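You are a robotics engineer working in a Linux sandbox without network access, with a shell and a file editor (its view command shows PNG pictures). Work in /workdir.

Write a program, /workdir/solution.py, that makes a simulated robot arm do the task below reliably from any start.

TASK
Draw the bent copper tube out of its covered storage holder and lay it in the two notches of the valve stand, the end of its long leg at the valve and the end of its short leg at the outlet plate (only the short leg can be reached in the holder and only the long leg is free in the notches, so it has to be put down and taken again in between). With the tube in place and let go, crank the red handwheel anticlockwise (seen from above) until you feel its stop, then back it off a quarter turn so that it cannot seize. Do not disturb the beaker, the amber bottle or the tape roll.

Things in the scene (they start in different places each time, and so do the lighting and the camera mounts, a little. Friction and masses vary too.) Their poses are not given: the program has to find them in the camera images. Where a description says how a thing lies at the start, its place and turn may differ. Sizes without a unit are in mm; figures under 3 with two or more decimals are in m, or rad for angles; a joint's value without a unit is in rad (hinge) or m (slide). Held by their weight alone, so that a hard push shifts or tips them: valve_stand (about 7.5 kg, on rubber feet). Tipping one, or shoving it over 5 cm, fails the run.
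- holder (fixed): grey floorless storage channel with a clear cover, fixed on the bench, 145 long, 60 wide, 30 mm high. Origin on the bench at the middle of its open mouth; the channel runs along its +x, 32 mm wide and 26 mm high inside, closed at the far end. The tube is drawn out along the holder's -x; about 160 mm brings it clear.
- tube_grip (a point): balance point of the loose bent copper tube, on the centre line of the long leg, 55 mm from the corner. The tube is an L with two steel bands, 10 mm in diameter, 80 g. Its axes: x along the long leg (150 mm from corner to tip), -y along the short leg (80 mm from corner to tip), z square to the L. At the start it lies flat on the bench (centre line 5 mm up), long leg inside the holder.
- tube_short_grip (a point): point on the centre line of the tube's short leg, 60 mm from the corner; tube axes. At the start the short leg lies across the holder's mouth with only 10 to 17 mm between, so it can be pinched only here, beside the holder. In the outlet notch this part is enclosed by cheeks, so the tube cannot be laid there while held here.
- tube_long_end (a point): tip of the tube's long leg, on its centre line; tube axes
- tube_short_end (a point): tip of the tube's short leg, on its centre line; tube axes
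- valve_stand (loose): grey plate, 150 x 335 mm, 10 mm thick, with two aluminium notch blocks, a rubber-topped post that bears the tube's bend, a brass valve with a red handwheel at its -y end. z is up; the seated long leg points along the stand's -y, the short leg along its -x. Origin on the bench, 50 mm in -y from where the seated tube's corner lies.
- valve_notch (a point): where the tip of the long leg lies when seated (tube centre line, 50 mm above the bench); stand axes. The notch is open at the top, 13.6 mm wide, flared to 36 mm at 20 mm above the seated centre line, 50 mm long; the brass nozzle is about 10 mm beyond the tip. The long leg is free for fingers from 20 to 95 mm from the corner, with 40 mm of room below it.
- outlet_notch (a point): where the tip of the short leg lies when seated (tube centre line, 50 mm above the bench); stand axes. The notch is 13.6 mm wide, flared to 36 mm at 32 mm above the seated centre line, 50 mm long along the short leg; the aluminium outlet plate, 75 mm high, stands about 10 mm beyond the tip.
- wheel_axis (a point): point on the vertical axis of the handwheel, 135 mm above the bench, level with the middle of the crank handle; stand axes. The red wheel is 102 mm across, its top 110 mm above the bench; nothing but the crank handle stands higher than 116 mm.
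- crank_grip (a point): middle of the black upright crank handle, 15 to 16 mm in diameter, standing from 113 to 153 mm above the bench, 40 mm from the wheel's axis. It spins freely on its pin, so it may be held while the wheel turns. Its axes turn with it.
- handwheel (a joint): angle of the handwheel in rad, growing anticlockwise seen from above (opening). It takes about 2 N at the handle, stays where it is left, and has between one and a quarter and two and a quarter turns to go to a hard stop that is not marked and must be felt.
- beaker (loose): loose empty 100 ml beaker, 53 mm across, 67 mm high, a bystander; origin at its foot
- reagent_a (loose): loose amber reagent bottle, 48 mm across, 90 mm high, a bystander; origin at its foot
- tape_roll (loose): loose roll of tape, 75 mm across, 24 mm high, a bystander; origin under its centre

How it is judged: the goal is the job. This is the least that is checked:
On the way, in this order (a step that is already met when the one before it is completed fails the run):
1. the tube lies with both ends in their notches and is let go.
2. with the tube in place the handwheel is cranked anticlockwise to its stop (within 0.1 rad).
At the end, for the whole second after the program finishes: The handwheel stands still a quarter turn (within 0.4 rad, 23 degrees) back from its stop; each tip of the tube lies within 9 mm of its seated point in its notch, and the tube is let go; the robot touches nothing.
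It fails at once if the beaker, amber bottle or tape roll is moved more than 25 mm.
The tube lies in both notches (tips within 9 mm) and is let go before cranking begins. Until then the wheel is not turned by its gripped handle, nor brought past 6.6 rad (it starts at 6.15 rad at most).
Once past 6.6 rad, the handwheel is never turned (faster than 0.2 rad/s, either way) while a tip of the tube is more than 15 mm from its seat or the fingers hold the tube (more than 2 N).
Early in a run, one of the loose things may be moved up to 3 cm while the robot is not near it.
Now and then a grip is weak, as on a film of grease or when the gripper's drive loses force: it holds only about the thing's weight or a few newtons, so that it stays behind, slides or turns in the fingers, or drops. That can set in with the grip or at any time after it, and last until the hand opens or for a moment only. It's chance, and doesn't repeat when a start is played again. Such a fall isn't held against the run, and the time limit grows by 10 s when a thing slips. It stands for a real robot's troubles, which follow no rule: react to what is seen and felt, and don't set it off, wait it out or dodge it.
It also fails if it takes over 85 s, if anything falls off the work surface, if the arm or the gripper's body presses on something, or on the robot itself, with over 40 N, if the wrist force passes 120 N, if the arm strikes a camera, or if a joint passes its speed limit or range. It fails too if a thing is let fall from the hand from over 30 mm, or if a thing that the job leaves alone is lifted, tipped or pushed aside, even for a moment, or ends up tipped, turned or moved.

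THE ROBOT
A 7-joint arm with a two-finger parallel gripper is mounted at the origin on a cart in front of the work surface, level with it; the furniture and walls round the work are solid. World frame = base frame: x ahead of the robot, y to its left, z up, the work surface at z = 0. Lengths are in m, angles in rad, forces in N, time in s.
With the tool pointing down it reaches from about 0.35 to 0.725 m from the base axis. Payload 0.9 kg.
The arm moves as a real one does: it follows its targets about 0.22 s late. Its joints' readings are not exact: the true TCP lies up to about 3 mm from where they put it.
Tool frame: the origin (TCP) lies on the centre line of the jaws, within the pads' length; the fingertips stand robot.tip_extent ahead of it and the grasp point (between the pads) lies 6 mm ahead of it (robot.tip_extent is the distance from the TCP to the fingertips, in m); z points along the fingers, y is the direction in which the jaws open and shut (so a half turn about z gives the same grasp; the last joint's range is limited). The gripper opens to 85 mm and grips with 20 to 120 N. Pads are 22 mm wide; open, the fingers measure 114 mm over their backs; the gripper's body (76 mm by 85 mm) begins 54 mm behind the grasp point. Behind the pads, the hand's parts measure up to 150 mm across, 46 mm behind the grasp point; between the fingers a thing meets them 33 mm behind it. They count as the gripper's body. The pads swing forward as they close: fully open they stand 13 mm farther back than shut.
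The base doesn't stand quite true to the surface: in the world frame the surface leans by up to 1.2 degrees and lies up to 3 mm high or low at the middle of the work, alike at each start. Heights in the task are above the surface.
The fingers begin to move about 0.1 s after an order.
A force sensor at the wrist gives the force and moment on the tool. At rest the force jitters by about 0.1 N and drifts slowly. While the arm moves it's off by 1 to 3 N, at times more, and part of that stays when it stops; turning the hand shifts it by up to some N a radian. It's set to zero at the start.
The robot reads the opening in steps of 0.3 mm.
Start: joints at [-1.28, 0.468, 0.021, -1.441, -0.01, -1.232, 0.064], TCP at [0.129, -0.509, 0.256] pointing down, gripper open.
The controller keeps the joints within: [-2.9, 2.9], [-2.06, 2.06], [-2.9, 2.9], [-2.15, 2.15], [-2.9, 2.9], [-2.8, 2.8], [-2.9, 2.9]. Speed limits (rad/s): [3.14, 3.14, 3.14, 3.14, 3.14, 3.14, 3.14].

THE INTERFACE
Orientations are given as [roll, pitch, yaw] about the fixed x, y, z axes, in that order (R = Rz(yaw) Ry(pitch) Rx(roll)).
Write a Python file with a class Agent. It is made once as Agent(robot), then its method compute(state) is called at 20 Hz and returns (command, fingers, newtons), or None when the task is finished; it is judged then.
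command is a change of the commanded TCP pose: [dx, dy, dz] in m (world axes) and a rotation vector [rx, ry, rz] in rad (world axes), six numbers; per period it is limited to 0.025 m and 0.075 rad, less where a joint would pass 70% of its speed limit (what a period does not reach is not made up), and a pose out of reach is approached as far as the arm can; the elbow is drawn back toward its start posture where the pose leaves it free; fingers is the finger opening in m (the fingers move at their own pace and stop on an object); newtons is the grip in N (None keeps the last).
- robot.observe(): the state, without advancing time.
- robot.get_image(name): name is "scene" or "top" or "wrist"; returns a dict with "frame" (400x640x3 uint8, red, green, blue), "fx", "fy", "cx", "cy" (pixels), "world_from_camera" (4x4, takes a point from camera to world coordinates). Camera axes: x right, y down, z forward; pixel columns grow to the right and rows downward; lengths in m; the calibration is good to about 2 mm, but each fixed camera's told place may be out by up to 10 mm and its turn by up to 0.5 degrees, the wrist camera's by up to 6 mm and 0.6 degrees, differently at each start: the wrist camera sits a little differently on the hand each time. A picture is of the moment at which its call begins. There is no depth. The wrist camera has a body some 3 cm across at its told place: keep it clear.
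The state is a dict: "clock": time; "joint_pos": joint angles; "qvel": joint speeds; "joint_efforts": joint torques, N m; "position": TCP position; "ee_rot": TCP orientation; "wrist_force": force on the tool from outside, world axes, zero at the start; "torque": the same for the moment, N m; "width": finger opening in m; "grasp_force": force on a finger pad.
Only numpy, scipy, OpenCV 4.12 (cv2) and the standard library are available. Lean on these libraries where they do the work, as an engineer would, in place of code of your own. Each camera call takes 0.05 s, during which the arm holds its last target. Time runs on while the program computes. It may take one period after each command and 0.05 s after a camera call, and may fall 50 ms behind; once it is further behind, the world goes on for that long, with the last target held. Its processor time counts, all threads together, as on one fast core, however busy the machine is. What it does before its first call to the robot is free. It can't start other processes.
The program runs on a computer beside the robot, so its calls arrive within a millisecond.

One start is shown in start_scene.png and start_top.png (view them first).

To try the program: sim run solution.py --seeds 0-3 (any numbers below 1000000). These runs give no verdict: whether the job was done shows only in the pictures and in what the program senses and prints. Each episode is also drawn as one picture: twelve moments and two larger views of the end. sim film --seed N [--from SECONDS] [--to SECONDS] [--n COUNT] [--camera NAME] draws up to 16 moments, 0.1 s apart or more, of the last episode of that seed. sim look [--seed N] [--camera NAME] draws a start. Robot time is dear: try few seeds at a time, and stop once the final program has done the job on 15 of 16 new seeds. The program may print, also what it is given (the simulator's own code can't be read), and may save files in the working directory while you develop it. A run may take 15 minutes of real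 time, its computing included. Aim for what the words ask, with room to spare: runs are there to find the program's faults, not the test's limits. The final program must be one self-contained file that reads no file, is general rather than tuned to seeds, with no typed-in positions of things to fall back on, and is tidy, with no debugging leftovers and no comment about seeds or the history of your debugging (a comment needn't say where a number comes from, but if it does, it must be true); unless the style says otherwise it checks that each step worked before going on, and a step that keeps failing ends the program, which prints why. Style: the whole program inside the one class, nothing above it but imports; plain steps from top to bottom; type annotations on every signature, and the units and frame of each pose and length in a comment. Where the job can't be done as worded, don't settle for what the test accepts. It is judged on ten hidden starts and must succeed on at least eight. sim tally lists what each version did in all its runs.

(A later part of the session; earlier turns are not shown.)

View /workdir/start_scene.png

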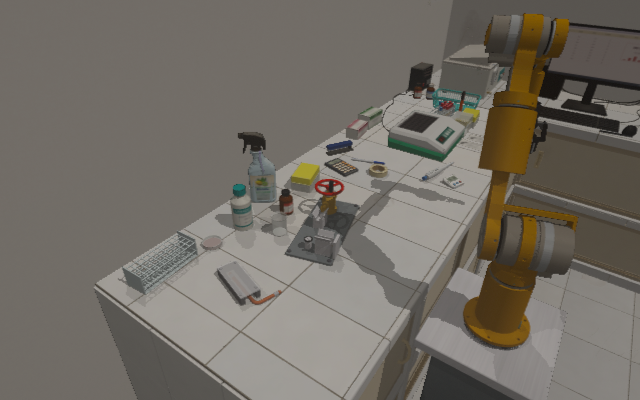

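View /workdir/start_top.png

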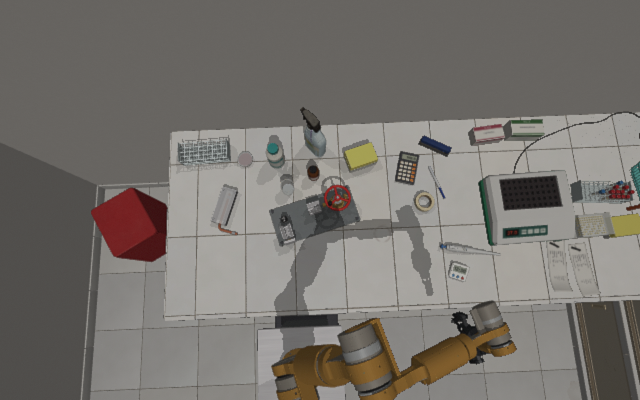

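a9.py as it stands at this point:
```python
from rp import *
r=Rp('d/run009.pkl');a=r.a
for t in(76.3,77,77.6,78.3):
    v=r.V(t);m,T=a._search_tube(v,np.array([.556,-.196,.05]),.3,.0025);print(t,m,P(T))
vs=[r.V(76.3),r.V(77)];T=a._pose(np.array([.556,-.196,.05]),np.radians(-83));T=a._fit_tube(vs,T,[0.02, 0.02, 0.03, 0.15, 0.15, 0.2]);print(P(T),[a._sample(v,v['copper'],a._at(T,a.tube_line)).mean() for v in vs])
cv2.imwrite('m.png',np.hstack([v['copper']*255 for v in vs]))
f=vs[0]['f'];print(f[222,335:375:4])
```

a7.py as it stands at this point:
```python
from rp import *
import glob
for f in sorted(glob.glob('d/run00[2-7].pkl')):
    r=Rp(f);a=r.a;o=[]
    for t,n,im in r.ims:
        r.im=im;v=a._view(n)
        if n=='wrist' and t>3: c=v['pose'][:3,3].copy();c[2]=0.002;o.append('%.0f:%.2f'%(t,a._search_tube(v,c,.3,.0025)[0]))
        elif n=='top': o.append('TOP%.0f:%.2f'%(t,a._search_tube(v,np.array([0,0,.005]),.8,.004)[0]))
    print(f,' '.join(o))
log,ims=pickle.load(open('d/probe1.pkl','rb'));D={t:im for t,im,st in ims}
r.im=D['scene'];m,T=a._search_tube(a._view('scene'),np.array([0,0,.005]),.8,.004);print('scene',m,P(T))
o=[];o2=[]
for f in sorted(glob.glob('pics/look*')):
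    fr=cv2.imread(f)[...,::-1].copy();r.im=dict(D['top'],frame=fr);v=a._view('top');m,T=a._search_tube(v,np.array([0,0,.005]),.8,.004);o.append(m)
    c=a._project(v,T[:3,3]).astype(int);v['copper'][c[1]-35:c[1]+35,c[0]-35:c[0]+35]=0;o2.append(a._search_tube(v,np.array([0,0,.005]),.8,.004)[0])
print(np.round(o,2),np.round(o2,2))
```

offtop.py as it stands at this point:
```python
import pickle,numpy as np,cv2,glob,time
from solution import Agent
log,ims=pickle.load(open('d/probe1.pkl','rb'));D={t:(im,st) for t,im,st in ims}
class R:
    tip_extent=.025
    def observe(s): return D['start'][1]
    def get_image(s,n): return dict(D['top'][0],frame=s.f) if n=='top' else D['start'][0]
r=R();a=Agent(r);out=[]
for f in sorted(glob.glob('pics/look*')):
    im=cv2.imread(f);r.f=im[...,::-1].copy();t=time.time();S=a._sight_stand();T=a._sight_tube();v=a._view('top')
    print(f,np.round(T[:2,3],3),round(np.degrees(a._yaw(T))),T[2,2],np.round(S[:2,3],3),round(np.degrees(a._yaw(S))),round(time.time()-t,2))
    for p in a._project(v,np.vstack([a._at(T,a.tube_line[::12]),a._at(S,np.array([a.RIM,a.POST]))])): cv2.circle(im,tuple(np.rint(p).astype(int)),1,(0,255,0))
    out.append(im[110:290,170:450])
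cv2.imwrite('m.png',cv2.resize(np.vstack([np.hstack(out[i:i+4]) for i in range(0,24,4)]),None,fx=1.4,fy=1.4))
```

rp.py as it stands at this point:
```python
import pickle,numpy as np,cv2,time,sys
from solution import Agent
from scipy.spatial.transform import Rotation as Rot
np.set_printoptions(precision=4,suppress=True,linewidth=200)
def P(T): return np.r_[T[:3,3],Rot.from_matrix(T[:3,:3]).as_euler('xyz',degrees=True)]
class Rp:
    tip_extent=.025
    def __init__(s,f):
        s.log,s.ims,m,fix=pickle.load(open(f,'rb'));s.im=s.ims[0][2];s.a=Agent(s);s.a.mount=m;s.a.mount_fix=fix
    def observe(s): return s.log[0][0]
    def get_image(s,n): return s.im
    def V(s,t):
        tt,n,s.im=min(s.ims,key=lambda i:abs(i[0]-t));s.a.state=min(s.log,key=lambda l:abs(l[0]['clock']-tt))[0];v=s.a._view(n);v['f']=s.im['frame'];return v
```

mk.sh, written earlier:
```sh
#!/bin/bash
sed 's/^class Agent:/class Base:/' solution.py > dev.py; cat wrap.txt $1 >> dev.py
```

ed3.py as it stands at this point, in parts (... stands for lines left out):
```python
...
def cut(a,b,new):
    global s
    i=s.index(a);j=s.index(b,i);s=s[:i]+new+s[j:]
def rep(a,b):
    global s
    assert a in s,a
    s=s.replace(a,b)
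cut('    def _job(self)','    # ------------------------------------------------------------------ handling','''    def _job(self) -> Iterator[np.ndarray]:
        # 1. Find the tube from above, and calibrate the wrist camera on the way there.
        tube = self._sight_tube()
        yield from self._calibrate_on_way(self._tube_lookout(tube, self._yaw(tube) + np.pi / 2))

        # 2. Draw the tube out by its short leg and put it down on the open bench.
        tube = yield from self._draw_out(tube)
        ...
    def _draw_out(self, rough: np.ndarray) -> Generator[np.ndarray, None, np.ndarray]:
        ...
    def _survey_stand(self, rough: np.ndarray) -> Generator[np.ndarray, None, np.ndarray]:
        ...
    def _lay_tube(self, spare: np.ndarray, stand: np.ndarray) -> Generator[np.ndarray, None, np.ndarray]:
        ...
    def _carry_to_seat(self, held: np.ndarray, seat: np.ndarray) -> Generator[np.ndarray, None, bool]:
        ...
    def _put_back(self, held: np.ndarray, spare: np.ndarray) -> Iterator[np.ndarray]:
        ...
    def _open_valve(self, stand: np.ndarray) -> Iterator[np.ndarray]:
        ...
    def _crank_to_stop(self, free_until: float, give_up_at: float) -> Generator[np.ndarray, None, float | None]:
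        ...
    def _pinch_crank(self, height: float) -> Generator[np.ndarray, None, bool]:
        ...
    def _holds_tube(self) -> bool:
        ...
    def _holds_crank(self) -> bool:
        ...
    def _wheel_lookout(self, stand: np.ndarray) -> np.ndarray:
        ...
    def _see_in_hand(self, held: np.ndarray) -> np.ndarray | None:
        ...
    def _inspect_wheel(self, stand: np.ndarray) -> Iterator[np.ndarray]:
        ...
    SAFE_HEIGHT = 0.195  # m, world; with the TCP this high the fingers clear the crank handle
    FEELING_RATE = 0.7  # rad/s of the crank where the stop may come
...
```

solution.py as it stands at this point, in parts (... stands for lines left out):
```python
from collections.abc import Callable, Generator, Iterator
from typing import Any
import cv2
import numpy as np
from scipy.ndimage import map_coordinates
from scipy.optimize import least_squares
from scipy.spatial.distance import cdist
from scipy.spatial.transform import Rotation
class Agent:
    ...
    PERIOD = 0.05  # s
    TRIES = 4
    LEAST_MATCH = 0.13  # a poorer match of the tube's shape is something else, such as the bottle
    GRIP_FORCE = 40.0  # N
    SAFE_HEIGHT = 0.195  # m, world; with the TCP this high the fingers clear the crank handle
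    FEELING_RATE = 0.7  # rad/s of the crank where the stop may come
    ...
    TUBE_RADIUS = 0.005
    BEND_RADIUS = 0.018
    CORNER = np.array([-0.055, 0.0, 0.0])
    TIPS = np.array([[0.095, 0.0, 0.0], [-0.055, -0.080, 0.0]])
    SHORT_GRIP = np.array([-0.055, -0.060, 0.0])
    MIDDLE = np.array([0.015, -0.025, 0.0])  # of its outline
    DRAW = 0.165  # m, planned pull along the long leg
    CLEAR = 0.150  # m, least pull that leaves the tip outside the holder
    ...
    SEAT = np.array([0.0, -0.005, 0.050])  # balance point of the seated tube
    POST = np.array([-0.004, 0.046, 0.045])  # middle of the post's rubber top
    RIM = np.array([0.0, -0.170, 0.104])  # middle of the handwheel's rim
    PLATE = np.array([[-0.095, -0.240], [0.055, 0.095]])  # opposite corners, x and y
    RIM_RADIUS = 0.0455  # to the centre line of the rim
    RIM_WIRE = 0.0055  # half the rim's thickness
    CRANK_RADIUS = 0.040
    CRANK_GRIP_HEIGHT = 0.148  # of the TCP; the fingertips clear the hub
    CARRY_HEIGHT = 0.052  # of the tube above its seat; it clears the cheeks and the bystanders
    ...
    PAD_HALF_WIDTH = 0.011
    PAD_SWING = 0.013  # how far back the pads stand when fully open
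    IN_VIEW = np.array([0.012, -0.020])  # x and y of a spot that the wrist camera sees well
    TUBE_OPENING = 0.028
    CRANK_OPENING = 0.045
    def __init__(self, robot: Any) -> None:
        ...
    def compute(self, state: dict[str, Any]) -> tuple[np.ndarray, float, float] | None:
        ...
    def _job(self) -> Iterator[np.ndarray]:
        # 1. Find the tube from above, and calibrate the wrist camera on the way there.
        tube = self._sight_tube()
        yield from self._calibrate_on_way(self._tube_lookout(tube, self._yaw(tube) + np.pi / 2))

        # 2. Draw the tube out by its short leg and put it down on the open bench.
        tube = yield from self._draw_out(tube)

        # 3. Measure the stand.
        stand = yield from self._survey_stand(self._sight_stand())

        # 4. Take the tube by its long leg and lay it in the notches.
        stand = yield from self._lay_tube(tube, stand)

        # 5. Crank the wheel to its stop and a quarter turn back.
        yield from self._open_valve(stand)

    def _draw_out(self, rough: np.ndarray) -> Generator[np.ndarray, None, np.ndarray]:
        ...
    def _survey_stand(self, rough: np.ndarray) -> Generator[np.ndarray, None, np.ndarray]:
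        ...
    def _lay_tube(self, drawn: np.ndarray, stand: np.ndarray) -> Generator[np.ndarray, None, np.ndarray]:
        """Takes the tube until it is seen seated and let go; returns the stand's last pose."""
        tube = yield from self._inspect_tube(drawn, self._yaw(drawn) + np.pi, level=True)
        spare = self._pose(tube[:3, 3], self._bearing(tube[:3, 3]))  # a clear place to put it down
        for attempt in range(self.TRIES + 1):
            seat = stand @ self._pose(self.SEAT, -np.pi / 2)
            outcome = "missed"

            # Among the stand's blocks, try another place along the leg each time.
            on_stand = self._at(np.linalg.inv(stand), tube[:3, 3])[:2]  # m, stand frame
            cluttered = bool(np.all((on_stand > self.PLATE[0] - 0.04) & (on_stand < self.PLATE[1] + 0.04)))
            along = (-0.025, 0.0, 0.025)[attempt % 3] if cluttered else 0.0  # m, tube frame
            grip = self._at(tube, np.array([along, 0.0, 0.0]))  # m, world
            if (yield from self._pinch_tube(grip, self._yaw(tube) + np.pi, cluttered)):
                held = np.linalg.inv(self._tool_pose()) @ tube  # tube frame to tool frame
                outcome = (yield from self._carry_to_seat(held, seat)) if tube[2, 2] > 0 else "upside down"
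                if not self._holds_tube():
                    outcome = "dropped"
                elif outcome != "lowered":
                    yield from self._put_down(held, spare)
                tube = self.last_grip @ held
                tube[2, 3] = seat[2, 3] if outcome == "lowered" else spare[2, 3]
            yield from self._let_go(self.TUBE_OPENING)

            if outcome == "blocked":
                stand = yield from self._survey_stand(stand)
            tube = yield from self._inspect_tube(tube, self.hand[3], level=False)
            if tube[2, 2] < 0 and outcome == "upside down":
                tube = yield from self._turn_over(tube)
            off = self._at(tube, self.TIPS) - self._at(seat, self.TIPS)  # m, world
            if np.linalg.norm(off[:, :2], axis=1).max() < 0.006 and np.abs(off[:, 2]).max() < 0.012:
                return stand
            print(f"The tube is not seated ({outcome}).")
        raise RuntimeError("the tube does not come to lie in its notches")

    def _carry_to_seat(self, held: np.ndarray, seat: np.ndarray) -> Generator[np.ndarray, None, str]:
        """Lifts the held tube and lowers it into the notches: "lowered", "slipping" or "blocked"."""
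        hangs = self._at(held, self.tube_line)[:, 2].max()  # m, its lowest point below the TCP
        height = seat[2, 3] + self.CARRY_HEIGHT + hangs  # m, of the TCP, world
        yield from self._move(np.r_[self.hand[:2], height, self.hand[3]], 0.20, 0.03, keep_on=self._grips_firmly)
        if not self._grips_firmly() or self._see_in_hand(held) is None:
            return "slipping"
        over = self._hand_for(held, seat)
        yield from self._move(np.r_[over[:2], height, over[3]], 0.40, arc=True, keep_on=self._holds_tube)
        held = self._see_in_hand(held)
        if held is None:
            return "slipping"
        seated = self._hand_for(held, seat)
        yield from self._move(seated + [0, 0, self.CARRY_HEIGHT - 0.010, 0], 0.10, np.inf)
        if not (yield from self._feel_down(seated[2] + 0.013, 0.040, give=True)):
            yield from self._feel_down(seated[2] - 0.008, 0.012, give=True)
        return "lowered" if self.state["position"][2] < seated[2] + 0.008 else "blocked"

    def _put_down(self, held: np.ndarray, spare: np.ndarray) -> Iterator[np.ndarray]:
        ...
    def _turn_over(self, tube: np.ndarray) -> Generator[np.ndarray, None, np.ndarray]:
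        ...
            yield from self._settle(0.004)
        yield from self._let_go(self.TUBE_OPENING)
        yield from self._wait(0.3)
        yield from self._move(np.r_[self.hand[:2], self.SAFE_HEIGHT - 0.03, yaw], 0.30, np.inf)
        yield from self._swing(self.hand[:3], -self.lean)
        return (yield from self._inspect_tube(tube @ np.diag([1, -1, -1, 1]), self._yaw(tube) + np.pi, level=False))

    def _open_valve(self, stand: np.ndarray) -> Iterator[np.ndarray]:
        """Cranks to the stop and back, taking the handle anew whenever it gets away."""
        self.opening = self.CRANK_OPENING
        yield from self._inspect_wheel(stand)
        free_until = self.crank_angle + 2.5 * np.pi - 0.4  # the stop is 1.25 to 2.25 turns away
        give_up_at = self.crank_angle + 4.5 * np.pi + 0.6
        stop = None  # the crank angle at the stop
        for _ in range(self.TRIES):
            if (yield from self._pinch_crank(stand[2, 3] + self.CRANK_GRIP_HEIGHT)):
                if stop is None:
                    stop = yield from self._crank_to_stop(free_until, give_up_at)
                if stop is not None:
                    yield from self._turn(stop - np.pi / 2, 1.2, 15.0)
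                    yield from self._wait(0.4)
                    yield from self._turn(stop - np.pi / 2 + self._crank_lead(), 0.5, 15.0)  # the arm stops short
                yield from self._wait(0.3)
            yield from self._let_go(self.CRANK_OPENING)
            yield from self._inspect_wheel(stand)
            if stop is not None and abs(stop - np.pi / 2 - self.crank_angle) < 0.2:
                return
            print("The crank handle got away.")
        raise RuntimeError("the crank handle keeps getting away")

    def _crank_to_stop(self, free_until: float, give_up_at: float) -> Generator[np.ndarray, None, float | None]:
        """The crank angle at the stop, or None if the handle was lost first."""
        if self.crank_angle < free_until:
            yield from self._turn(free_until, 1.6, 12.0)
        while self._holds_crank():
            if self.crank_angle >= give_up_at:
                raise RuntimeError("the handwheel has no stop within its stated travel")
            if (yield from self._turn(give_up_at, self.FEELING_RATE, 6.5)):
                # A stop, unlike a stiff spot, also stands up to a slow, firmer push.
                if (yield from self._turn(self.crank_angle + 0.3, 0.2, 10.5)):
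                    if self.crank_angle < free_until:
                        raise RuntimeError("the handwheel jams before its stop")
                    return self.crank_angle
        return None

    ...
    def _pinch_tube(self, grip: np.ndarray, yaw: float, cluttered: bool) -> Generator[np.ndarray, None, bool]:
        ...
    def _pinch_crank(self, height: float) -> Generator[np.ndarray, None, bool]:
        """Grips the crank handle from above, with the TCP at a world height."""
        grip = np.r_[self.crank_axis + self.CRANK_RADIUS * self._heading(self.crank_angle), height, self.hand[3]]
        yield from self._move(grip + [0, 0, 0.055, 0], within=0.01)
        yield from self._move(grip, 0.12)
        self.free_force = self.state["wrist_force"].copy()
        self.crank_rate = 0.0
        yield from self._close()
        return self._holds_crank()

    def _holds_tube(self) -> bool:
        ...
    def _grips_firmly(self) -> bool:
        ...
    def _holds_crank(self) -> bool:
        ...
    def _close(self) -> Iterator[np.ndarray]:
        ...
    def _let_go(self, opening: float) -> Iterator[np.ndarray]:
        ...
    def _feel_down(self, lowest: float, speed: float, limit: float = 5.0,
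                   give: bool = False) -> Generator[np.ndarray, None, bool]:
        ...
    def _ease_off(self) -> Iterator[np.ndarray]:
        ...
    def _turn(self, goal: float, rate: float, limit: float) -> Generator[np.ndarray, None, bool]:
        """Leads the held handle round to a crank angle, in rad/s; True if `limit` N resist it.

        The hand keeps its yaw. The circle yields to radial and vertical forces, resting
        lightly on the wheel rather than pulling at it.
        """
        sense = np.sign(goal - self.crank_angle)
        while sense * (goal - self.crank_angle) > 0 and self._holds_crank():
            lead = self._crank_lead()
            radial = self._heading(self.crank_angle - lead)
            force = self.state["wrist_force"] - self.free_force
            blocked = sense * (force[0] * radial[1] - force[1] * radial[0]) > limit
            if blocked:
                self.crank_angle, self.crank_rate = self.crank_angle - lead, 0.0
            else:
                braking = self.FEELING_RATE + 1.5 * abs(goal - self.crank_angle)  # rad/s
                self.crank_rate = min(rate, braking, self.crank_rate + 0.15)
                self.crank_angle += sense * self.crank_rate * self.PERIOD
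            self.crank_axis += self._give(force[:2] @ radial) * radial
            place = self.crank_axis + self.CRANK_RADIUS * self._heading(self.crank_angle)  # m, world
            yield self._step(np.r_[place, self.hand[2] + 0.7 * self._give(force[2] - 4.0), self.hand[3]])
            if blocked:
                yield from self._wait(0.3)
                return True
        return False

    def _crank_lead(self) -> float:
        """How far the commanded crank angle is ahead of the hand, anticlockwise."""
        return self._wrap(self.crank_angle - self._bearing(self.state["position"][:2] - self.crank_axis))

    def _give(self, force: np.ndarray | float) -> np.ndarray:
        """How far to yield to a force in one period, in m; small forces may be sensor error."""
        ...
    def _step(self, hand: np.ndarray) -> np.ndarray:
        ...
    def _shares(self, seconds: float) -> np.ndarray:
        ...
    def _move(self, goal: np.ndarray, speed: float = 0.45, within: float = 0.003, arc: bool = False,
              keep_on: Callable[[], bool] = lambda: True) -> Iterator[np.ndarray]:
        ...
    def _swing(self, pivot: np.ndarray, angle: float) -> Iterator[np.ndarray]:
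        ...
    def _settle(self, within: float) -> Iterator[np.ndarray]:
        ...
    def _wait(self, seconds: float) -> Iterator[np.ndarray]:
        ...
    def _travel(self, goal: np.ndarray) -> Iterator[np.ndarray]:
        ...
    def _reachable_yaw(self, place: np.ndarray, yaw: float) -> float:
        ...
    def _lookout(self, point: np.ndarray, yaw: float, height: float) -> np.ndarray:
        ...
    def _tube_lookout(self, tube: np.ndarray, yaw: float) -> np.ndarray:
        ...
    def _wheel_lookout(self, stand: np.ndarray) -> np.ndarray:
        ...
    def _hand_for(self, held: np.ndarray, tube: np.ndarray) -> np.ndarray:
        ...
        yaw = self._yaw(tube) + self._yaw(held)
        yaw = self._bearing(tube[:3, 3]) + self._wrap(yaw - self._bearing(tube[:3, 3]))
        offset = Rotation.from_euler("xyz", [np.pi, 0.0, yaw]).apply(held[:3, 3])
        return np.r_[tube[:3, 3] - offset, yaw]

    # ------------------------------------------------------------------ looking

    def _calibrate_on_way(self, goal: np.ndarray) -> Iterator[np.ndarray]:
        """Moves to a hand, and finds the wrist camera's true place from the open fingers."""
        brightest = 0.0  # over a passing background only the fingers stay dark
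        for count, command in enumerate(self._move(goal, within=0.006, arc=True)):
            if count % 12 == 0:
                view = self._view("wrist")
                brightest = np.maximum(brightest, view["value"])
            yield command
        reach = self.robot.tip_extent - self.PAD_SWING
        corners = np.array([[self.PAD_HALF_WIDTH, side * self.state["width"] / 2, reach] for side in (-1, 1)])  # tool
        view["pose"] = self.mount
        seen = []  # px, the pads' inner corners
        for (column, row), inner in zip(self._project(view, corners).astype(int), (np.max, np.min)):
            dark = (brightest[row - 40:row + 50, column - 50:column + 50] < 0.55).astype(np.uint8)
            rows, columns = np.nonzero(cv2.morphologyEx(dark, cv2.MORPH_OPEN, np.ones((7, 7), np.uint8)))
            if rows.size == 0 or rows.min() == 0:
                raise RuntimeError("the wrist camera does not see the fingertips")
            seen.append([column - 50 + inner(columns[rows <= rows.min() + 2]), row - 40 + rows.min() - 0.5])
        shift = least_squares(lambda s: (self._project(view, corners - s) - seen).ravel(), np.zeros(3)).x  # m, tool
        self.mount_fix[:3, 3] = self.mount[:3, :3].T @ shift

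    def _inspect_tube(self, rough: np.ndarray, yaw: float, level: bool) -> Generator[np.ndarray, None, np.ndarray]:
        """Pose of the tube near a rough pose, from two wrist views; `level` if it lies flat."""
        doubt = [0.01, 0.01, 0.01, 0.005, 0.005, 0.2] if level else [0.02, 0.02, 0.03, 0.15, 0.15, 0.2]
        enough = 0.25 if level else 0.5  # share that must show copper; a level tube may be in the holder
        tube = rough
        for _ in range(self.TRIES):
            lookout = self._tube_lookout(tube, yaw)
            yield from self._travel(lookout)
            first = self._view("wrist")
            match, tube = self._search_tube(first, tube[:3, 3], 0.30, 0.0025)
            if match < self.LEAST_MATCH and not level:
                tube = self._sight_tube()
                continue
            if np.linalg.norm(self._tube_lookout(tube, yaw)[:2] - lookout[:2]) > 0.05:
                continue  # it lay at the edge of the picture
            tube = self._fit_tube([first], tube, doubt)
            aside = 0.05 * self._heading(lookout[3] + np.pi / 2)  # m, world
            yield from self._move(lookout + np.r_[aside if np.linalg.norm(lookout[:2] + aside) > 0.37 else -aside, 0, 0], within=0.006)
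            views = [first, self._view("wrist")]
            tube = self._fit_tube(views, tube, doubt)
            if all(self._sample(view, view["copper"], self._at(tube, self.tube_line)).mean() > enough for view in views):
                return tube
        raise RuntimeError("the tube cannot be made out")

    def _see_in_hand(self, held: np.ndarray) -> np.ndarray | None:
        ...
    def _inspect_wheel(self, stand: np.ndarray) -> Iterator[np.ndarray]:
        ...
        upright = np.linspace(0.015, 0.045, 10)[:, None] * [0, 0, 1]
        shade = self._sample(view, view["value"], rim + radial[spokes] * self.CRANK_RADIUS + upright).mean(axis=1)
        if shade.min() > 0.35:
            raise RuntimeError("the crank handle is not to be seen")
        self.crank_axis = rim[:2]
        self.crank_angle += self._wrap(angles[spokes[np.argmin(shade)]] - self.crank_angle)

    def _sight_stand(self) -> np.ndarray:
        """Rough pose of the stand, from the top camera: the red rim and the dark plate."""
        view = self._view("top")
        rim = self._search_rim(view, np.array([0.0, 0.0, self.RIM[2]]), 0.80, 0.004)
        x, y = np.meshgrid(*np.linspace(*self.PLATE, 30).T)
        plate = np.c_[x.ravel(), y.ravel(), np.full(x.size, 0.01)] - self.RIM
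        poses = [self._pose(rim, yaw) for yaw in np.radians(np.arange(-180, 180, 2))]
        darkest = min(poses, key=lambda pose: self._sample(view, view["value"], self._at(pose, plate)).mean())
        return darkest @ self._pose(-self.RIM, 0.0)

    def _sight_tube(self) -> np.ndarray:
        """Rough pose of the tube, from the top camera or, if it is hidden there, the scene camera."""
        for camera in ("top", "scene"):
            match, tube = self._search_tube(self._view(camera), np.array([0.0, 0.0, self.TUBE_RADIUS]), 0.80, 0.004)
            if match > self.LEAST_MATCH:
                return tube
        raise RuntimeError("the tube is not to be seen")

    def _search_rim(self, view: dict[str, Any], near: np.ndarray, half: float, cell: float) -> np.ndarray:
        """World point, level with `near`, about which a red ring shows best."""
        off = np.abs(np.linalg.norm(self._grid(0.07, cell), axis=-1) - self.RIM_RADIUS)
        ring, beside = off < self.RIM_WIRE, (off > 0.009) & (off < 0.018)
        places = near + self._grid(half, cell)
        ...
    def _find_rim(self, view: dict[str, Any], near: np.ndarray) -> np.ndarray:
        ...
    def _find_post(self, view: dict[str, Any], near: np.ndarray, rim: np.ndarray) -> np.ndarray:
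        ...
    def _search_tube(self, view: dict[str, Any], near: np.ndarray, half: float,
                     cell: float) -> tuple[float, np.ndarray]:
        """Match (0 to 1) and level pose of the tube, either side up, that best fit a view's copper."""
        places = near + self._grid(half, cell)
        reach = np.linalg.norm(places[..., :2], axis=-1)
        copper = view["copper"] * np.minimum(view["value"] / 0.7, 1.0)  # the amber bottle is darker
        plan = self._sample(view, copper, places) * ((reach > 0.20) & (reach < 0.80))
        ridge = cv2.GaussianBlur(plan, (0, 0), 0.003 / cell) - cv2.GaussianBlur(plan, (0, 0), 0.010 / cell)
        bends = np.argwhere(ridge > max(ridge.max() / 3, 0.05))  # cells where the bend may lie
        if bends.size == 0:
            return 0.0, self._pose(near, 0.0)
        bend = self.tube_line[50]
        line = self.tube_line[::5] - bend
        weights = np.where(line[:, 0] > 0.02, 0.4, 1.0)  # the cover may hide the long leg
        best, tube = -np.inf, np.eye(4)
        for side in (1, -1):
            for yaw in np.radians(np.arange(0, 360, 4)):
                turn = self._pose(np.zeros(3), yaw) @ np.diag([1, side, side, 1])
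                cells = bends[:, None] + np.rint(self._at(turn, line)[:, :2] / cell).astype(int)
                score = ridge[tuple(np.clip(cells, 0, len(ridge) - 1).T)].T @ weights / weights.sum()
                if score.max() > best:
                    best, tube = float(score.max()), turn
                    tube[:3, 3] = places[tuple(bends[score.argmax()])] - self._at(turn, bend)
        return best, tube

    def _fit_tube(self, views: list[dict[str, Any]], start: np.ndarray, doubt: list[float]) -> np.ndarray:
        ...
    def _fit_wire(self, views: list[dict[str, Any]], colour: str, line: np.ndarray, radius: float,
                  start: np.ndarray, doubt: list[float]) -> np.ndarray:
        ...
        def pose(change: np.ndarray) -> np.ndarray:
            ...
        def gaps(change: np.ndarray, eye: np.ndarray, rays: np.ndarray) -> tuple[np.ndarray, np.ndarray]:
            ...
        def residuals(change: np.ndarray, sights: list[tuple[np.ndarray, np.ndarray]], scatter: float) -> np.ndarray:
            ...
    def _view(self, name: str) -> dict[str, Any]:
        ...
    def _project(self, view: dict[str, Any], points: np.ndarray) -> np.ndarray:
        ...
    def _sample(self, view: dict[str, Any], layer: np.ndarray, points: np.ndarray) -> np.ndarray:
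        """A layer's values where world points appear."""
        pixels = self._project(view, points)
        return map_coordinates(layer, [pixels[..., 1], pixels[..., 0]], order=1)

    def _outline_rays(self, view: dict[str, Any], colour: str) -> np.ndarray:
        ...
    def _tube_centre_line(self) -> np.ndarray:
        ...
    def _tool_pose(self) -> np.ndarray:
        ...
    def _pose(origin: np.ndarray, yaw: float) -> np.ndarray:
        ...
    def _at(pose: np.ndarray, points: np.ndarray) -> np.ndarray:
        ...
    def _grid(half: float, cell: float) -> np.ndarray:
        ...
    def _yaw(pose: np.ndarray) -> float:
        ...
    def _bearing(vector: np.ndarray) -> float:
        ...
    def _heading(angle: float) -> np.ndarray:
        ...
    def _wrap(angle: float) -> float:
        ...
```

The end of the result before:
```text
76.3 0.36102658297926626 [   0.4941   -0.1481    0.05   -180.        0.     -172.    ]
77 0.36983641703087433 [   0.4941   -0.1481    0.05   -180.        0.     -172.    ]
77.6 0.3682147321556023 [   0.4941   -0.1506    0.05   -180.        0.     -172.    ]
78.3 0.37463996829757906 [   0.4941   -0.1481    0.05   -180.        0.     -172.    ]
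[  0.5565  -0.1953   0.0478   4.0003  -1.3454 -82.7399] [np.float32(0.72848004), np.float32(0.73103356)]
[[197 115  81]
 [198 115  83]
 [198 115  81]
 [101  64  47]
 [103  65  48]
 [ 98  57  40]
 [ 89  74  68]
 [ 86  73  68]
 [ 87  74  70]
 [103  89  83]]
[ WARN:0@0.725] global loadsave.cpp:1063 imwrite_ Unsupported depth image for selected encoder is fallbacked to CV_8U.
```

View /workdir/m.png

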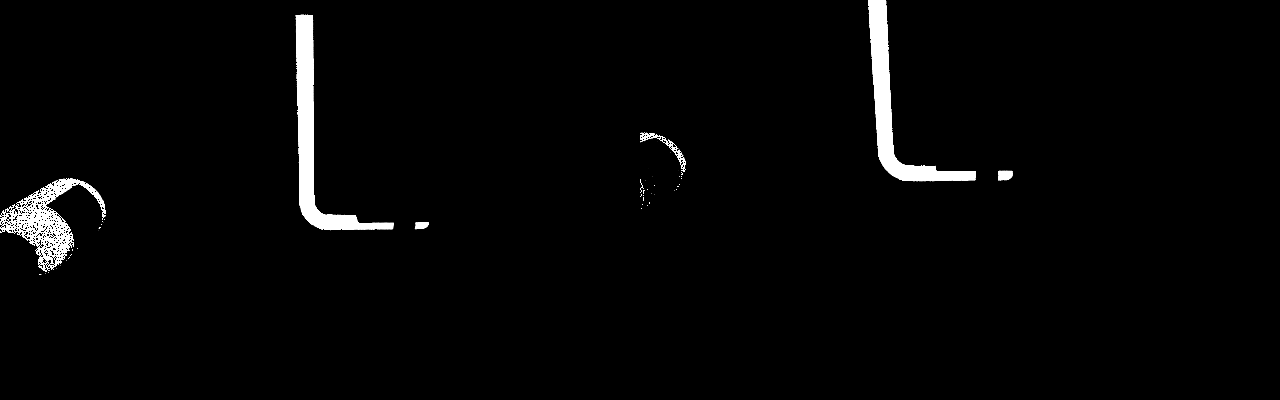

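```bash
cd /workdir; cat > ed10.py <<'E'
exec(open('ed3.py').read().split("cut('    def _job")[0])
rep('''        line = self.tube_line[::5] - bend
        weights = np.where(line[:, 0] > 0.02, 0.4, 1.0)  # the cover may hide the long leg
''','''        line = self.tube_line[::5] - bend
        weights = np.where(line[:, 0] > 0.02, 0.4, 1.0)  # the cover may hide the long leg
        # Copper beyond the short tip means that the legs have been mistaken for each other.
        line = np.vstack([line, self.TIPS[1] - bend - np.linspace(0.008, 0.048, 6)[:, None] * [0, 1, 0]])
        weights = np.r_[weights, -np.ones(6)] / weights.sum()
''')
rep("].T @ weights / weights.sum()","].T @ weights")
open('solution.py','w').write(s)
E
python3 ed10.py; python3 a9.py 2>&1| head -4; python3 a7.py | tail -3; python3 offtop.py | awk '{print $(NF-6),$(NF-5)}' | tr '\n' ';'
(echo "HOOKS=[('_carry_to_seat',1.62,0.0100),('_turn',3.0,0.035)]"; cat hook.tmpl) > h.txt; ./mk.sh h.txt; sim run dev.py --seeds 31
```

```text
[ WARN:0@0.785] global loadsave.cpp:1063 imwrite_ Unsupported depth image for selected encoder is fallbacked to CV_8U.
76.3 0.35843016475511674 [  0.5559  -0.1969   0.05     0.       0.     -84.    ]
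77 0.3457448947309378 [  0.5559  -0.1969   0.05     0.       0.     -84.    ]
77.6 0.33948317473224443 [  0.5559  -0.1969   0.05     0.       0.     -84.    ]
d/run007.pkl TOP0:0.18 3:0.23 4:0.25 11:0.42 12:0.42 TOP12:0.28 14:0.01 15:0.00 17:0.43 17:0.42 21:0.32 23:0.03 24:0.03 25:0.08 25:0.07 26:0.08 27:0.06 27:0.07 28:0.06
scene 0.22406434338114117 [  0.6349   0.2483   0.005    0.       0.     -24.    ]
[0.22 0.24 0.25 0.22 0.24 0.21 0.24 0.2  0.25 0.2  0.24 0.23 0.21 0.18 0.21 0.24 0.21 0.22 0.21 0.21 0.25 0.24 0.22 0.22] [0.07 0.06 0.06 0.08 0.08 0.05 0.08 0.09 0.09 0.06 0.09 0.09 0.08 0.05 0.09 0.07 0.05 0.08 0.08 0.08 0.09 0.07 0.07 0.07]
-8 0.9999999999999999;-4 1.0;16 1.0000000000000002;-28 1.0;12 0.9999999999999999;-12 1.0;0 1.0;4 1.0;-4 1.0;-16 1.0;20 0.9999999999999999;0.274] -32;0.9999999999999999 [;-8 0.9999999999999999;-24 1.0000000000000002;-4 1.0;0 1.0;-4 1.0;1.0000000000000002 [;-20 0.9999999999999999;-4 1.0;-4 1.0;0 1.0;8 0.9999999999999999;seed 31: ran (59.3 s, 0.05 s of it while the program computed)
  peaks (forces smoothed over 0.04 s; joint_speed as a share of its limit): {'wrist_N': 24.32, 'joint_speed': 0.38}
  printed:
    0.1 _sight_tube [  0.6149   0.1483   0.005    0.       0.     -24.    ]
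    3.5 _inspect_tube [  0.6039   0.1495   0.0005  -0.0648  -0.008  -23.2884] tcp [0.591  0.1185 0.1951] w28.2 a0.00
    6.5 _pinch_tube True tcp [0.5297 0.116  0.0241] w8.0 a0.00
    11.8 _inspect_tube [  0.4524   0.2129  -0.001    0.105   -0.1311 -23.8503] tcp [0.4279 0.1857 0.1954] w27.8 a0.00
    11.8 _sight_stand [ 0.5469 -0.063   0.      0.      0.     14.    ]
    14.6 _survey_stand [ 0.5403 -0.0625 -0.0005  0.      0.     13.0351] tcp [ 0.5552 -0.0596  0.225 ] w27.8 a0.00
    16.4 _inspect_tube [  0.4498   0.2142   0.0005   0.0063  -0.0382 -23.3044] tcp [0.4565 0.1556 0.196 ] w27.8 a0.00
    19.6 _pinch_tube True tcp [0.4497 0.2139 0.0212] w8.0 a0.00
    20.4 _see_in_hand [   0.0001    0.0004    0.0231  179.5768    0.1046 -179.7064]
    21.35 WEAK 1
    21.6 HOOK ended _carry_to_seat [ 0.5411 -0.0612  0.1248]
    21.8 _see_in_hand None
    21.8 _carry_to_seat slipping tcp [ 0.5409 -0.0662  0.1244] w9.9 a0.00
    22.1 _put_down None tcp [ 0.5409 -0.0671  0.1232] w0.0 a0.00
    24.6 _inspect_tube [  0.577   -0.0187   0.0136   3.1452   0.2404 -85.0547] tcp [ 0.5368 -0.0528  0.195 ] w27.8 a0.00
    The tube is not seated (slipping).
    30.5 _pinch_tube True tcp [ 0.5763 -0.019   0.0352] w8.0 a0.00
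    30.90 firm 41
    31.2 _see_in_hand [  -0.0002    0.0003    0.0235 -179.9289   -0.2829 -179.5711]
    32.0 _see_in_hand [  -0.0001    0.0004    0.0237  179.6524   -0.3306 -179.6237]
    34.3 _carry_to_seat lowered tcp [ 0.5412 -0.0676  0.0693] w8.0 a0.00
    36.4 _inspect_tube [  0.543   -0.0671   0.0489   2.9632  -0.3178 -76.7147] tcp [ 0.5    -0.1047  0.2399] w27.8 a0.00
    37.3 _inspect_wheel None tcp [ 0.5974 -0.2327  0.2444] w45.1 a-2.39
    42.5 _turn False tcp [ 0.5625 -0.1903  0.1483] w19.5 a2.34
    42.5 _crank_to_stop None tcp [ 0.5625 -0.1903  0.1483] w19.5 a2.34
    42.55 WEAK 1
    42.9 HOOK ended _turn [ 0.5508 -0.1981  0.1493]
    44.0 _inspect_wheel None tcp [ 0.5956 -0.2326  0.2435] w45.1 a2.01
    The crank handle got away.
    46.45 firm 40
    48.4 _turn False tcp [ 0.5833 -0.2688  0.1496] w13.8 a5.09
    53.1 _turn True tcp [ 0.5722 -0.1895  0.1493] w13.8 a7.94
    54.5 _turn True tcp [ 0.5724 -0.1897  0.149 ] w13.8 a7.94
    54.5 _crank_to_stop 7.9425719753019415 tcp [ 0.5724 -0.1897  0.149 ] w13.8 a7.94
    56.0 _turn False tcp [ 0.6153 -0.2191  0.1498] w13.8 a6.34
    56.5 _turn False tcp [ 0.6165 -0.2262  0.1499] w13.8 a6.31
    58.0 _inspect_wheel None tcp [ 0.6026 -0.236   0.2389] w45.1 a6.34
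    Done: the tube is seated and the valve stands a quarter turn from its stop.
    d/run010.pkl shift [-0.0028 -0.0042  0.0015] maxq [1.2796 0.8477 0.5295 2.0254 0.3488 1.4358 2.2654]
seed 31 drawn, picture: /workdir/pics/film_13_31.png
1 run
```

```bash
cd /workdir; cat > a10.py <<'E'
from rp import *
import glob
def yawscores(a,view):
    rim=a._search_rim(view,np.array([0,0,a.RIM[2]]),.8,.004)
    x,y=np.meshgrid(*np.linspace(*a.PLATE,30).T);plate=np.c_[x.ravel(),y.ravel(),np.full(x.size,.01)]-a.RIM
    def outline(m):
        (x0,y0),(x1,y1)=a.PLATE+[[-m,-m],[m,m]];c=np.array([[x0,y0],[x1,y0],[x1,y1],[x0,y1],[x0,y0]])
        p=np.vstack([np.linspace(c[i],c[i+1],n) for i,n in enumerate((15,33,15,33))]);return np.c_[p,np.full(len(p),.01)]-a.RIM
    Y=np.arange(-180,180,2);A=[];B=[]
    for yw in Y:
        T=a._pose(rim,np.radians(yw));A.append(-a._sample(view,view['value'],a._at(T,plate)).mean())
        B.append(np.clip(a._sample(view,view['value'],a._at(T,outline(.009)))-a._sample(view,view['value'],a._at(T,outline(-.009))),-.1,.1).mean()*10)
    o=''
    for S in(np.array(A),np.array(B)):
        i=S.argmax();far=np.abs((Y-Y[i]+180)%360-180)>(60 if S[0]<-.3 else 14);o+=' | %4d %.2f %.2f'%(Y[i],S[i],S[far].max())
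    return o
log,ims=pickle.load(open('d/probe1.pkl','rb'));D={t:im for t,im,s in ims}
r=Rp('d/run001.pkl');a=r.a
for f in sorted(glob.glob('pics/look*')):
    r.im=dict(D['top'],frame=cv2.imread(f)[...,::-1].copy());print(f,yawscores(a,a._view('top')))
F=cv2.filter2D
for f in sorted(glob.glob('d/run0*.pkl'))[1:]:
    r=Rp(f);a=r.a;i=[k for k,m in enumerate(r.ims) if m[1]=='top'][1];r.im=r.ims[i][2];print(f,yawscores(a,a._view('top')),end=' ')
    S=a._sight_stand();sc=[]
    def spy(*x,**k): o=F(*x,**k);sc.append(o);return o
    cv2.filter2D=spy
    r.im=r.ims[i+1][2];rim=a._find_rim(a._view('wrist'),a._at(S,a.RIM));r.im=r.ims[i+2][2];p=a._find_post(a._view('wrist'),rim+S[:3,:3]@(a.POST-a.RIM),rim)
    cv2.filter2D=F
    s=sc[1].copy();m=s.max();cv2.circle(s,np.unravel_index(s.argmax(),s.shape)[::-1],8,0,-1)
    print('rim %.2f post %.2f next %.2f span %.1f'%(sc[0].max(),m,s.max(),np.linalg.norm((p-rim)[:2])*1000),end=' ')
    fr=[m[2]['frame'].max(2) for m in r.ims if m[1]=='wrist' and 0.05<m[0]<3.3];b=np.max(fr,0).astype(float);w=np.median(b[:240])
    print('frames',len(fr),'bg',np.percentile(b[220:255,180:580],1).round()/w,'finger',np.percentile(b[305:315,215:235],50)/w,np.percentile(b[300:310,525:545],90)/w)
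E
python3 a10.py
```

```text
pics/look_10.png  |  -22 -0.76 -0.88 |  -20 1.00 0.34
pics/look_11.png  |  -28 -0.71 -0.85 |  -28 0.95 0.37
pics/look_12.png  |   40 -0.66 -0.76 |   40 0.98 0.40
pics/look_13.png  |  -50 -0.75 -0.83 |  -48 0.95 0.36
pics/look_14.png  |    4 -0.71 -0.79 |    6 0.99 0.39
pics/look_15.png  |   -2 -0.71 -0.81 |    0 0.97 0.41
pics/look_16.png  |   -4 -0.68 -0.80 |   -4 0.99 0.38
pics/look_17.png  |    0 -0.68 -0.82 |    2 1.00 0.37
pics/look_18.png  |    6 -0.63 -0.77 |    6 0.94 0.34
pics/look_19.png  |  -44 -0.67 -0.80 |  -42 0.97 0.42
pics/look_20.png  |  -16 -0.76 -0.85 |  -16 0.94 0.39
pics/look_21.png  |   -4 -0.59 -0.78 |   -8 1.00 0.38
pics/look_22.png  |  -18 -0.76 -0.84 |  -18 0.92 0.38
pics/look_23.png  |    2 -0.65 -0.77 |    0 0.89 0.51
pics/look_24.png  |  -20 -0.68 -0.77 |  -20 0.98 0.43
pics/look_25.png  |    4 -0.65 -0.77 |    4 0.96 0.46
pics/look_26.png  |   14 -0.65 -0.71 |   14 0.98 0.37
pics/look_27.png  |  -16 -0.64 -0.79 |  -14 0.99 0.36
pics/look_28.png  |  -12 -0.63 -0.80 |  -10 0.97 0.40
pics/look_29.png  |   18 -0.71 -0.79 |   18 0.97 0.46
pics/look_30.png  |    6 -0.79 -0.86 |    4 0.94 0.35
pics/look_31.png  |  -14 -0.74 -0.81 |  -14 1.00 0.33
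pics/look_8.png  |  -24 -0.67 -0.79 |  -22 0.96 0.34
pics/look_9.png  |  -42 -0.62 -0.78 |  -42 0.95 0.39
d/run001.pkl  |  -46 -0.75 -0.86 |  -48 0.96 0.38 rim 0.71 post 0.80 next 0.20 span 216.4 frames 6 bg 0.7921348314606742 finger 0.21348314606741572 0.3651685393258427
d/run002.pkl  |  -14 -0.74 -0.83 |  -12 0.94 0.38 rim 0.76 post 1.25 next 0.14 span 216.7 frames 6 bg 0.5948717948717949 finger 0.2717948717948718 0.08717948717948718
d/run003.pkl  |  -10 -0.60 -0.76 |  -12 0.97 0.32 rim 0.76 post 1.15 next 0.11 span 216.1 frames 7 bg 0.7746478873239436 finger 0.4694835680751174 0.14084507042253522
d/run004.pkl  |  -14 -0.74 -0.84 |  -12 0.94 0.38 rim 0.76 post 1.25 next 0.15 span 216.7 frames 4 bg 0.5510204081632653 finger 0.2653061224489796 0.08163265306122448
d/run005.pkl  |   42 -0.65 -0.74 |   40 0.96 0.36 rim 0.74 post 0.57 next 0.19 span 216.2 frames 4 bg 0.7941176470588235 finger 0.18823529411764706 0.24705882352941178
d/run006.pkl  |    8 -0.61 -0.76 |    6 0.88 0.41 rim 0.81 post 0.83 next 0.11 span 216.5 frames 4 bg 0.7722222222222223 finger 0.4777777777777778 0.11666666666666667
d/run007.pkl  |   -2 -0.64 -0.82 |   -4 0.91 0.52 rim 0.80 post 1.25 next 0.22 span 216.6 frames 5 bg 0.8633879781420765 finger 0.6229508196721312 0.6338797814207651
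d/run008.pkl  |   -2 -0.64 -0.82 |   -4 0.91 0.52 rim 0.80 post 1.24 next 0.28 span 216.6 frames 5 bg 0.8633879781420765 finger 0.6229508196721312 0.6338797814207651
d/run009.pkl  |    8 -0.61 -0.76 |    6 0.88 0.40 rim 0.81 post 0.83 next 0.19 span 216.5 frames 4 bg 0.7722222222222223 finger 0.4777777777777778 0.11666666666666667
d/run010.pkl  |   14 -0.70 -0.80 |   12 0.89 0.49 rim 0.76 post 1.34 next 0.32 span 216.1 frames 5 bg 0.6383928571428571 finger 0.09375 0.7776785714285713
```

```bash
cd /workdir; cat > ed11.py <<'E'
exec(open('ed3.py').read().split("cut('    def _job")[0])
cut('    def _calibrate_on_way(','    def _inspect_tube(','''    def _calibrate_on_way(self, goal: np.ndarray) -> Iterator[np.ndarray]:
        """Moves to a hand, and finds the wrist camera's true place from the open fingers."""
        views = []
        for count, command in enumerate(self._move(goal, within=0.006, arc=True)):
            if count % 9 == 0:
                views.append(self._view("wrist"))
            yield command
        # The background passes by, so the fingers' edges are what stays in the mean picture.
        mean = np.mean([np.log(view["value"] + 0.1) for view in views], axis=0)
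        camera = dict(views[0], pose=self.mount)  # sees points of the tool frame
        offsets = self._grid(32.0, 0.5)[..., :2].reshape(-1, 2)  # px
        corners, seen = [], []  # each pad's inner front corner: m, tool frame; px
        for side in (-1, 1):
            corner = np.array([self.PAD_HALF_WIDTH, side * self.state["width"] / 2, self.robot.tip_extent - self.PAD_SWING])
            front = np.linspace(corner + [0, side * 0.001, 0], corner + [0, side * 0.006, 0], 8)
            inner = np.linspace(corner - [0.002, 0, 0], corner - [0.016, 0, 0], 12)
            contrast = 0.0
            for edge, outward in ((front, np.array([0, -1.0])), (inner, np.array([-side, 0.0]))):
                pixels = self._project(camera, edge) + offsets[:, None]
                contrast += (self._read(mean, pixels + outward) - self._read(mean, pixels - outward)).mean(axis=1).clip(0) ** 0.5
            corners.append(corner)
            seen.append(self._project(camera, corner) + offsets[np.argmax(contrast)])
        shift = least_squares(lambda s: (self._project(camera, corners - s) - seen).ravel(), np.zeros(3)).x  # m, tool
        if np.abs(shift).max() > 0.012:
            print("The fingertips were not made out; using the wrist camera's place as told.")
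            return
        self.mount_fix[:3, 3] = self.mount[:3, :3].T @ shift

''')
rep('''        pixels = self._project(view, points)
        return map_coordinates(layer, [pixels[..., 1], pixels[..., 0]], order=1)
''','''        return self._read(layer, self._project(view, points))

    @staticmethod
    def _read(layer: np.ndarray, pixels: np.ndarray) -> np.ndarray:
        return map_coordinates(layer, [pixels[..., 1], pixels[..., 0]], order=1)
''')
cut('    def _sight_stand(','    def _sight_tube(','''    def _sight_stand(self) -> np.ndarray:
        """Rough pose of the stand, from the top camera: the red rim and the plate's outline."""
        view = self._view("top")
        rim = self._search_rim(view, np.array([0.0, 0.0, self.RIM[2]]), 0.80, 0.004)  # m, world
        outlines = []  # m, stand frame: just outside and just inside the plate's edge
        for margin in (0.009, -0.009):
            (x0, y0), (x1, y1) = self.PLATE + [[-margin], [margin]]
            corners = np.array([[x0, y0, 0.01], [x1, y0, 0.01], [x1, y1, 0.01], [x0, y1, 0.01]])
            outlines.append(np.linspace(corners, np.roll(corners, 1, axis=0), 25))

        def contrast(pose: np.ndarray) -> float:
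            outside, inside = self._sample(view, view["value"], self._at(pose, np.array(outlines)))
            return float(np.clip(outside - inside, -0.1, 0.1).mean())

        yaws = np.radians(np.arange(-180, 180, 2))
        return max((self._pose(rim, yaw) @ self._pose(-self.RIM, 0.0) for yaw in yaws), key=contrast)

''')
cut('    def _open_valve(','    def _crank_to_stop(','''    def _open_valve(self, stand: np.ndarray) -> Iterator[np.ndarray]:
        """Cranks to the stop and a quarter turn back; does it over if the handle slips."""
        self.opening = self.CRANK_OPENING
        yield from self._inspect_wheel(stand)
        start = self.crank_angle
        for _ in range(self.TRIES):
            stop = None  # the crank angle at the stop
            if (yield from self._pinch_crank(stand[2, 3] + self.CRANK_GRIP_HEIGHT)):
                stop = yield from self._crank_to_stop(start)
            if stop is not None:
                yield from self._turn(stop - np.pi / 2, 1.2, 15.0)
                yield from self._wait(0.4)
                yield from self._turn(stop - np.pi / 2 + self._crank_lead(), 0.5, 15.0)  # the arm stops short
                yield from self._wait(0.3)
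            let_go_at = self.state["position"][:2].copy()  # m, world
            yield from self._let_go(self.CRANK_OPENING)
            yield from self._inspect_wheel(stand)
            slip = np.linalg.norm(self._crank_handle() - let_go_at)  # m
            if stop is not None and slip < 0.006 and abs(stop - np.pi / 2 - self.crank_angle) < 0.2:
                print(f"The stop came after {(stop - start) / (2 * np.pi):.2f} turns; "
                      f"the wheel is seen {np.degrees(stop - self.crank_angle):.0f} degrees back from it.")
                return
            print("The crank handle slipped in the fingers.")
        raise RuntimeError("the crank handle keeps slipping")

''')
rep('''    def _crank_to_stop(self, free_until: float, give_up_at: float) -> Generator[np.ndarray, None, float | None]:
        """The crank angle at the stop, or None if the handle was lost first."""
''','''    def _crank_to_stop(self, start: float) -> Generator[np.ndarray, None, float | None]:
        """The crank angle at the stop, or None if the handle was lost first."""
        free_until = start + 2.5 * np.pi - 0.4  # the stop is 1.25 to 2.25 turns from the start
        give_up_at = start + 4.5 * np.pi + 0.6
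''')
rep("np.r_[self.crank_axis + self.CRANK_RADIUS * self._heading(self.crank_angle), height, self.hand[3]]","np.r_[self._crank_handle(), height, self.hand[3]]")
rep('''            place = self.crank_axis + self.CRANK_RADIUS * self._heading(self.crank_angle)  # m, world
            yield self._step(np.r_[place, ''','''            yield self._step(np.r_[self._crank_handle(), ''')
rep('''    def _crank_lead(''','''    def _crank_handle(self) -> np.ndarray:
        """Where the crank angle puts the handle: m, world x and y."""
        return self.crank_axis + self.CRANK_RADIUS * self._heading(self.crank_angle)

    def _crank_lead(''')
rep("seated[2] + 0.013, 0.040, give=True)","seated[2] + 0.013, 0.040, limit=8.0, give=True)")
rep('''"lowered" if self.state["position"][2] < seated[2] + 0.008''','''"lowered" if self.state["position"][2] < seated[2] + 0.014''')
rep('''.max() < 0.012:
                return stand''','''.max() < 0.012:
                print(f"The tube's tips are seen within {np.linalg.norm(off, axis=1).max() * 1000:.1f} mm of their seats.")
                return stand''')
rep('''        stand = yield from self._survey_stand(self._sight_stand())
''','''        stand = yield from self._survey_stand(self._sight_stand())
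''')
open('solution.py','w').write(s)
E
python3 ed11.py; cat > a11.py <<'E'
from rp import *
import glob
out=[]
for f in sorted(glob.glob('d/run0*.pkl')):
    r=Rp(f);a=r.a;old=a.mount[:3,:3]@a.mount_fix[:3,3];a.mount_fix=np.eye(4)
    fr=[m[2] for m in r.ims if m[1]=='wrist' and 0.05<m[0]<3.3]
    def mv(*x,**k):
        for im in fr:
            r.im=im
            for i in range(9): yield 0
    a._move=mv;a.state=r.log[20][0];t=time.time();list(a._calibrate_on_way(None));t=time.time()-t
    i=[k for k,m in enumerate(r.ims) if m[1]=='top'][1];r.im=r.ims[i][2]
    print(f,old*1000,a.mount[:3,:3]@a.mount_fix[:3,3]*1000,round(t,2),P(a._sight_stand())[-1])
    m=np.mean([im['frame'] for im in fr],0).astype('uint8')[...,::-1];m=cv2.resize(m,None,fx=3,fy=3);cam=dict(a._view('top'),focal=np.array([fr[0]['fx']]*2),centre=np.array([fr[0]['cx'],fr[0]['cy']]),pose=a.mount@a.mount_fix);c=[]
    for sd in(-1,1):
        p=(a._project(cam,np.array([.011,sd*.08512/2,.012]))*3+1).astype(int);cv2.circle(m,tuple(p),3,(0,255,0));c.append(m[p[1]-60:p[1]+160,p[0]-90:p[0]+90])
    out.append(np.hstack(c))
out.append(out[0]*0);cv2.imwrite('m.png',np.vstack([np.hstack(out[i:i+4]) for i in(0,4,8)]))
E
python3 a11.py
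```

View /workdir/m.png

```text
d/run000.pkl [3.0395 4.0216 1.2185] [3.2445 3.9417 0.4803] 0.16 2.0
d/run001.pkl [-0.669   5.489   4.4063] [-0.0468  5.3706  3.0521] 0.13 -48.00000000000001
d/run002.pkl [ 2.3169 -0.5516 -0.7363] [ 3.0081 -0.8522 -2.2224] 0.14 -12.000000000000002
d/run003.pkl [ 1.3119 -0.2887  6.1195] [ 2.1773 -0.5569  4.5746] 0.18 -12.000000000000002
d/run004.pkl [ 2.3169 -0.5516 -0.7363] [ 3.0081 -0.8522 -2.2224] 0.11 -12.000000000000002
d/run005.pkl [ 3.1941 -1.3833  1.2541] [ 3.6109 -1.3298  0.3049] 0.12 44.0
d/run006.pkl [-0.3404  0.0308  3.4477] [ 0.4408 -0.242   1.8261] 0.11 8.0
d/run007.pkl [3.0466 3.6967 1.2117] [ 3.517   3.7154 -0.0068] 0.12 0.0
d/run008.pkl [3.0466 3.6967 1.2117] [ 3.517   3.7154 -0.0068] 0.15 0.0
d/run009.pkl [-0.3404  0.0308  3.4477] [ 0.4408 -0.242   1.8261] 0.11 8.0
d/run010.pkl [-2.7859 -4.1685  1.5048] [-2.0529 -4.2624  0.1798] 0.12 12.000000000000002
```

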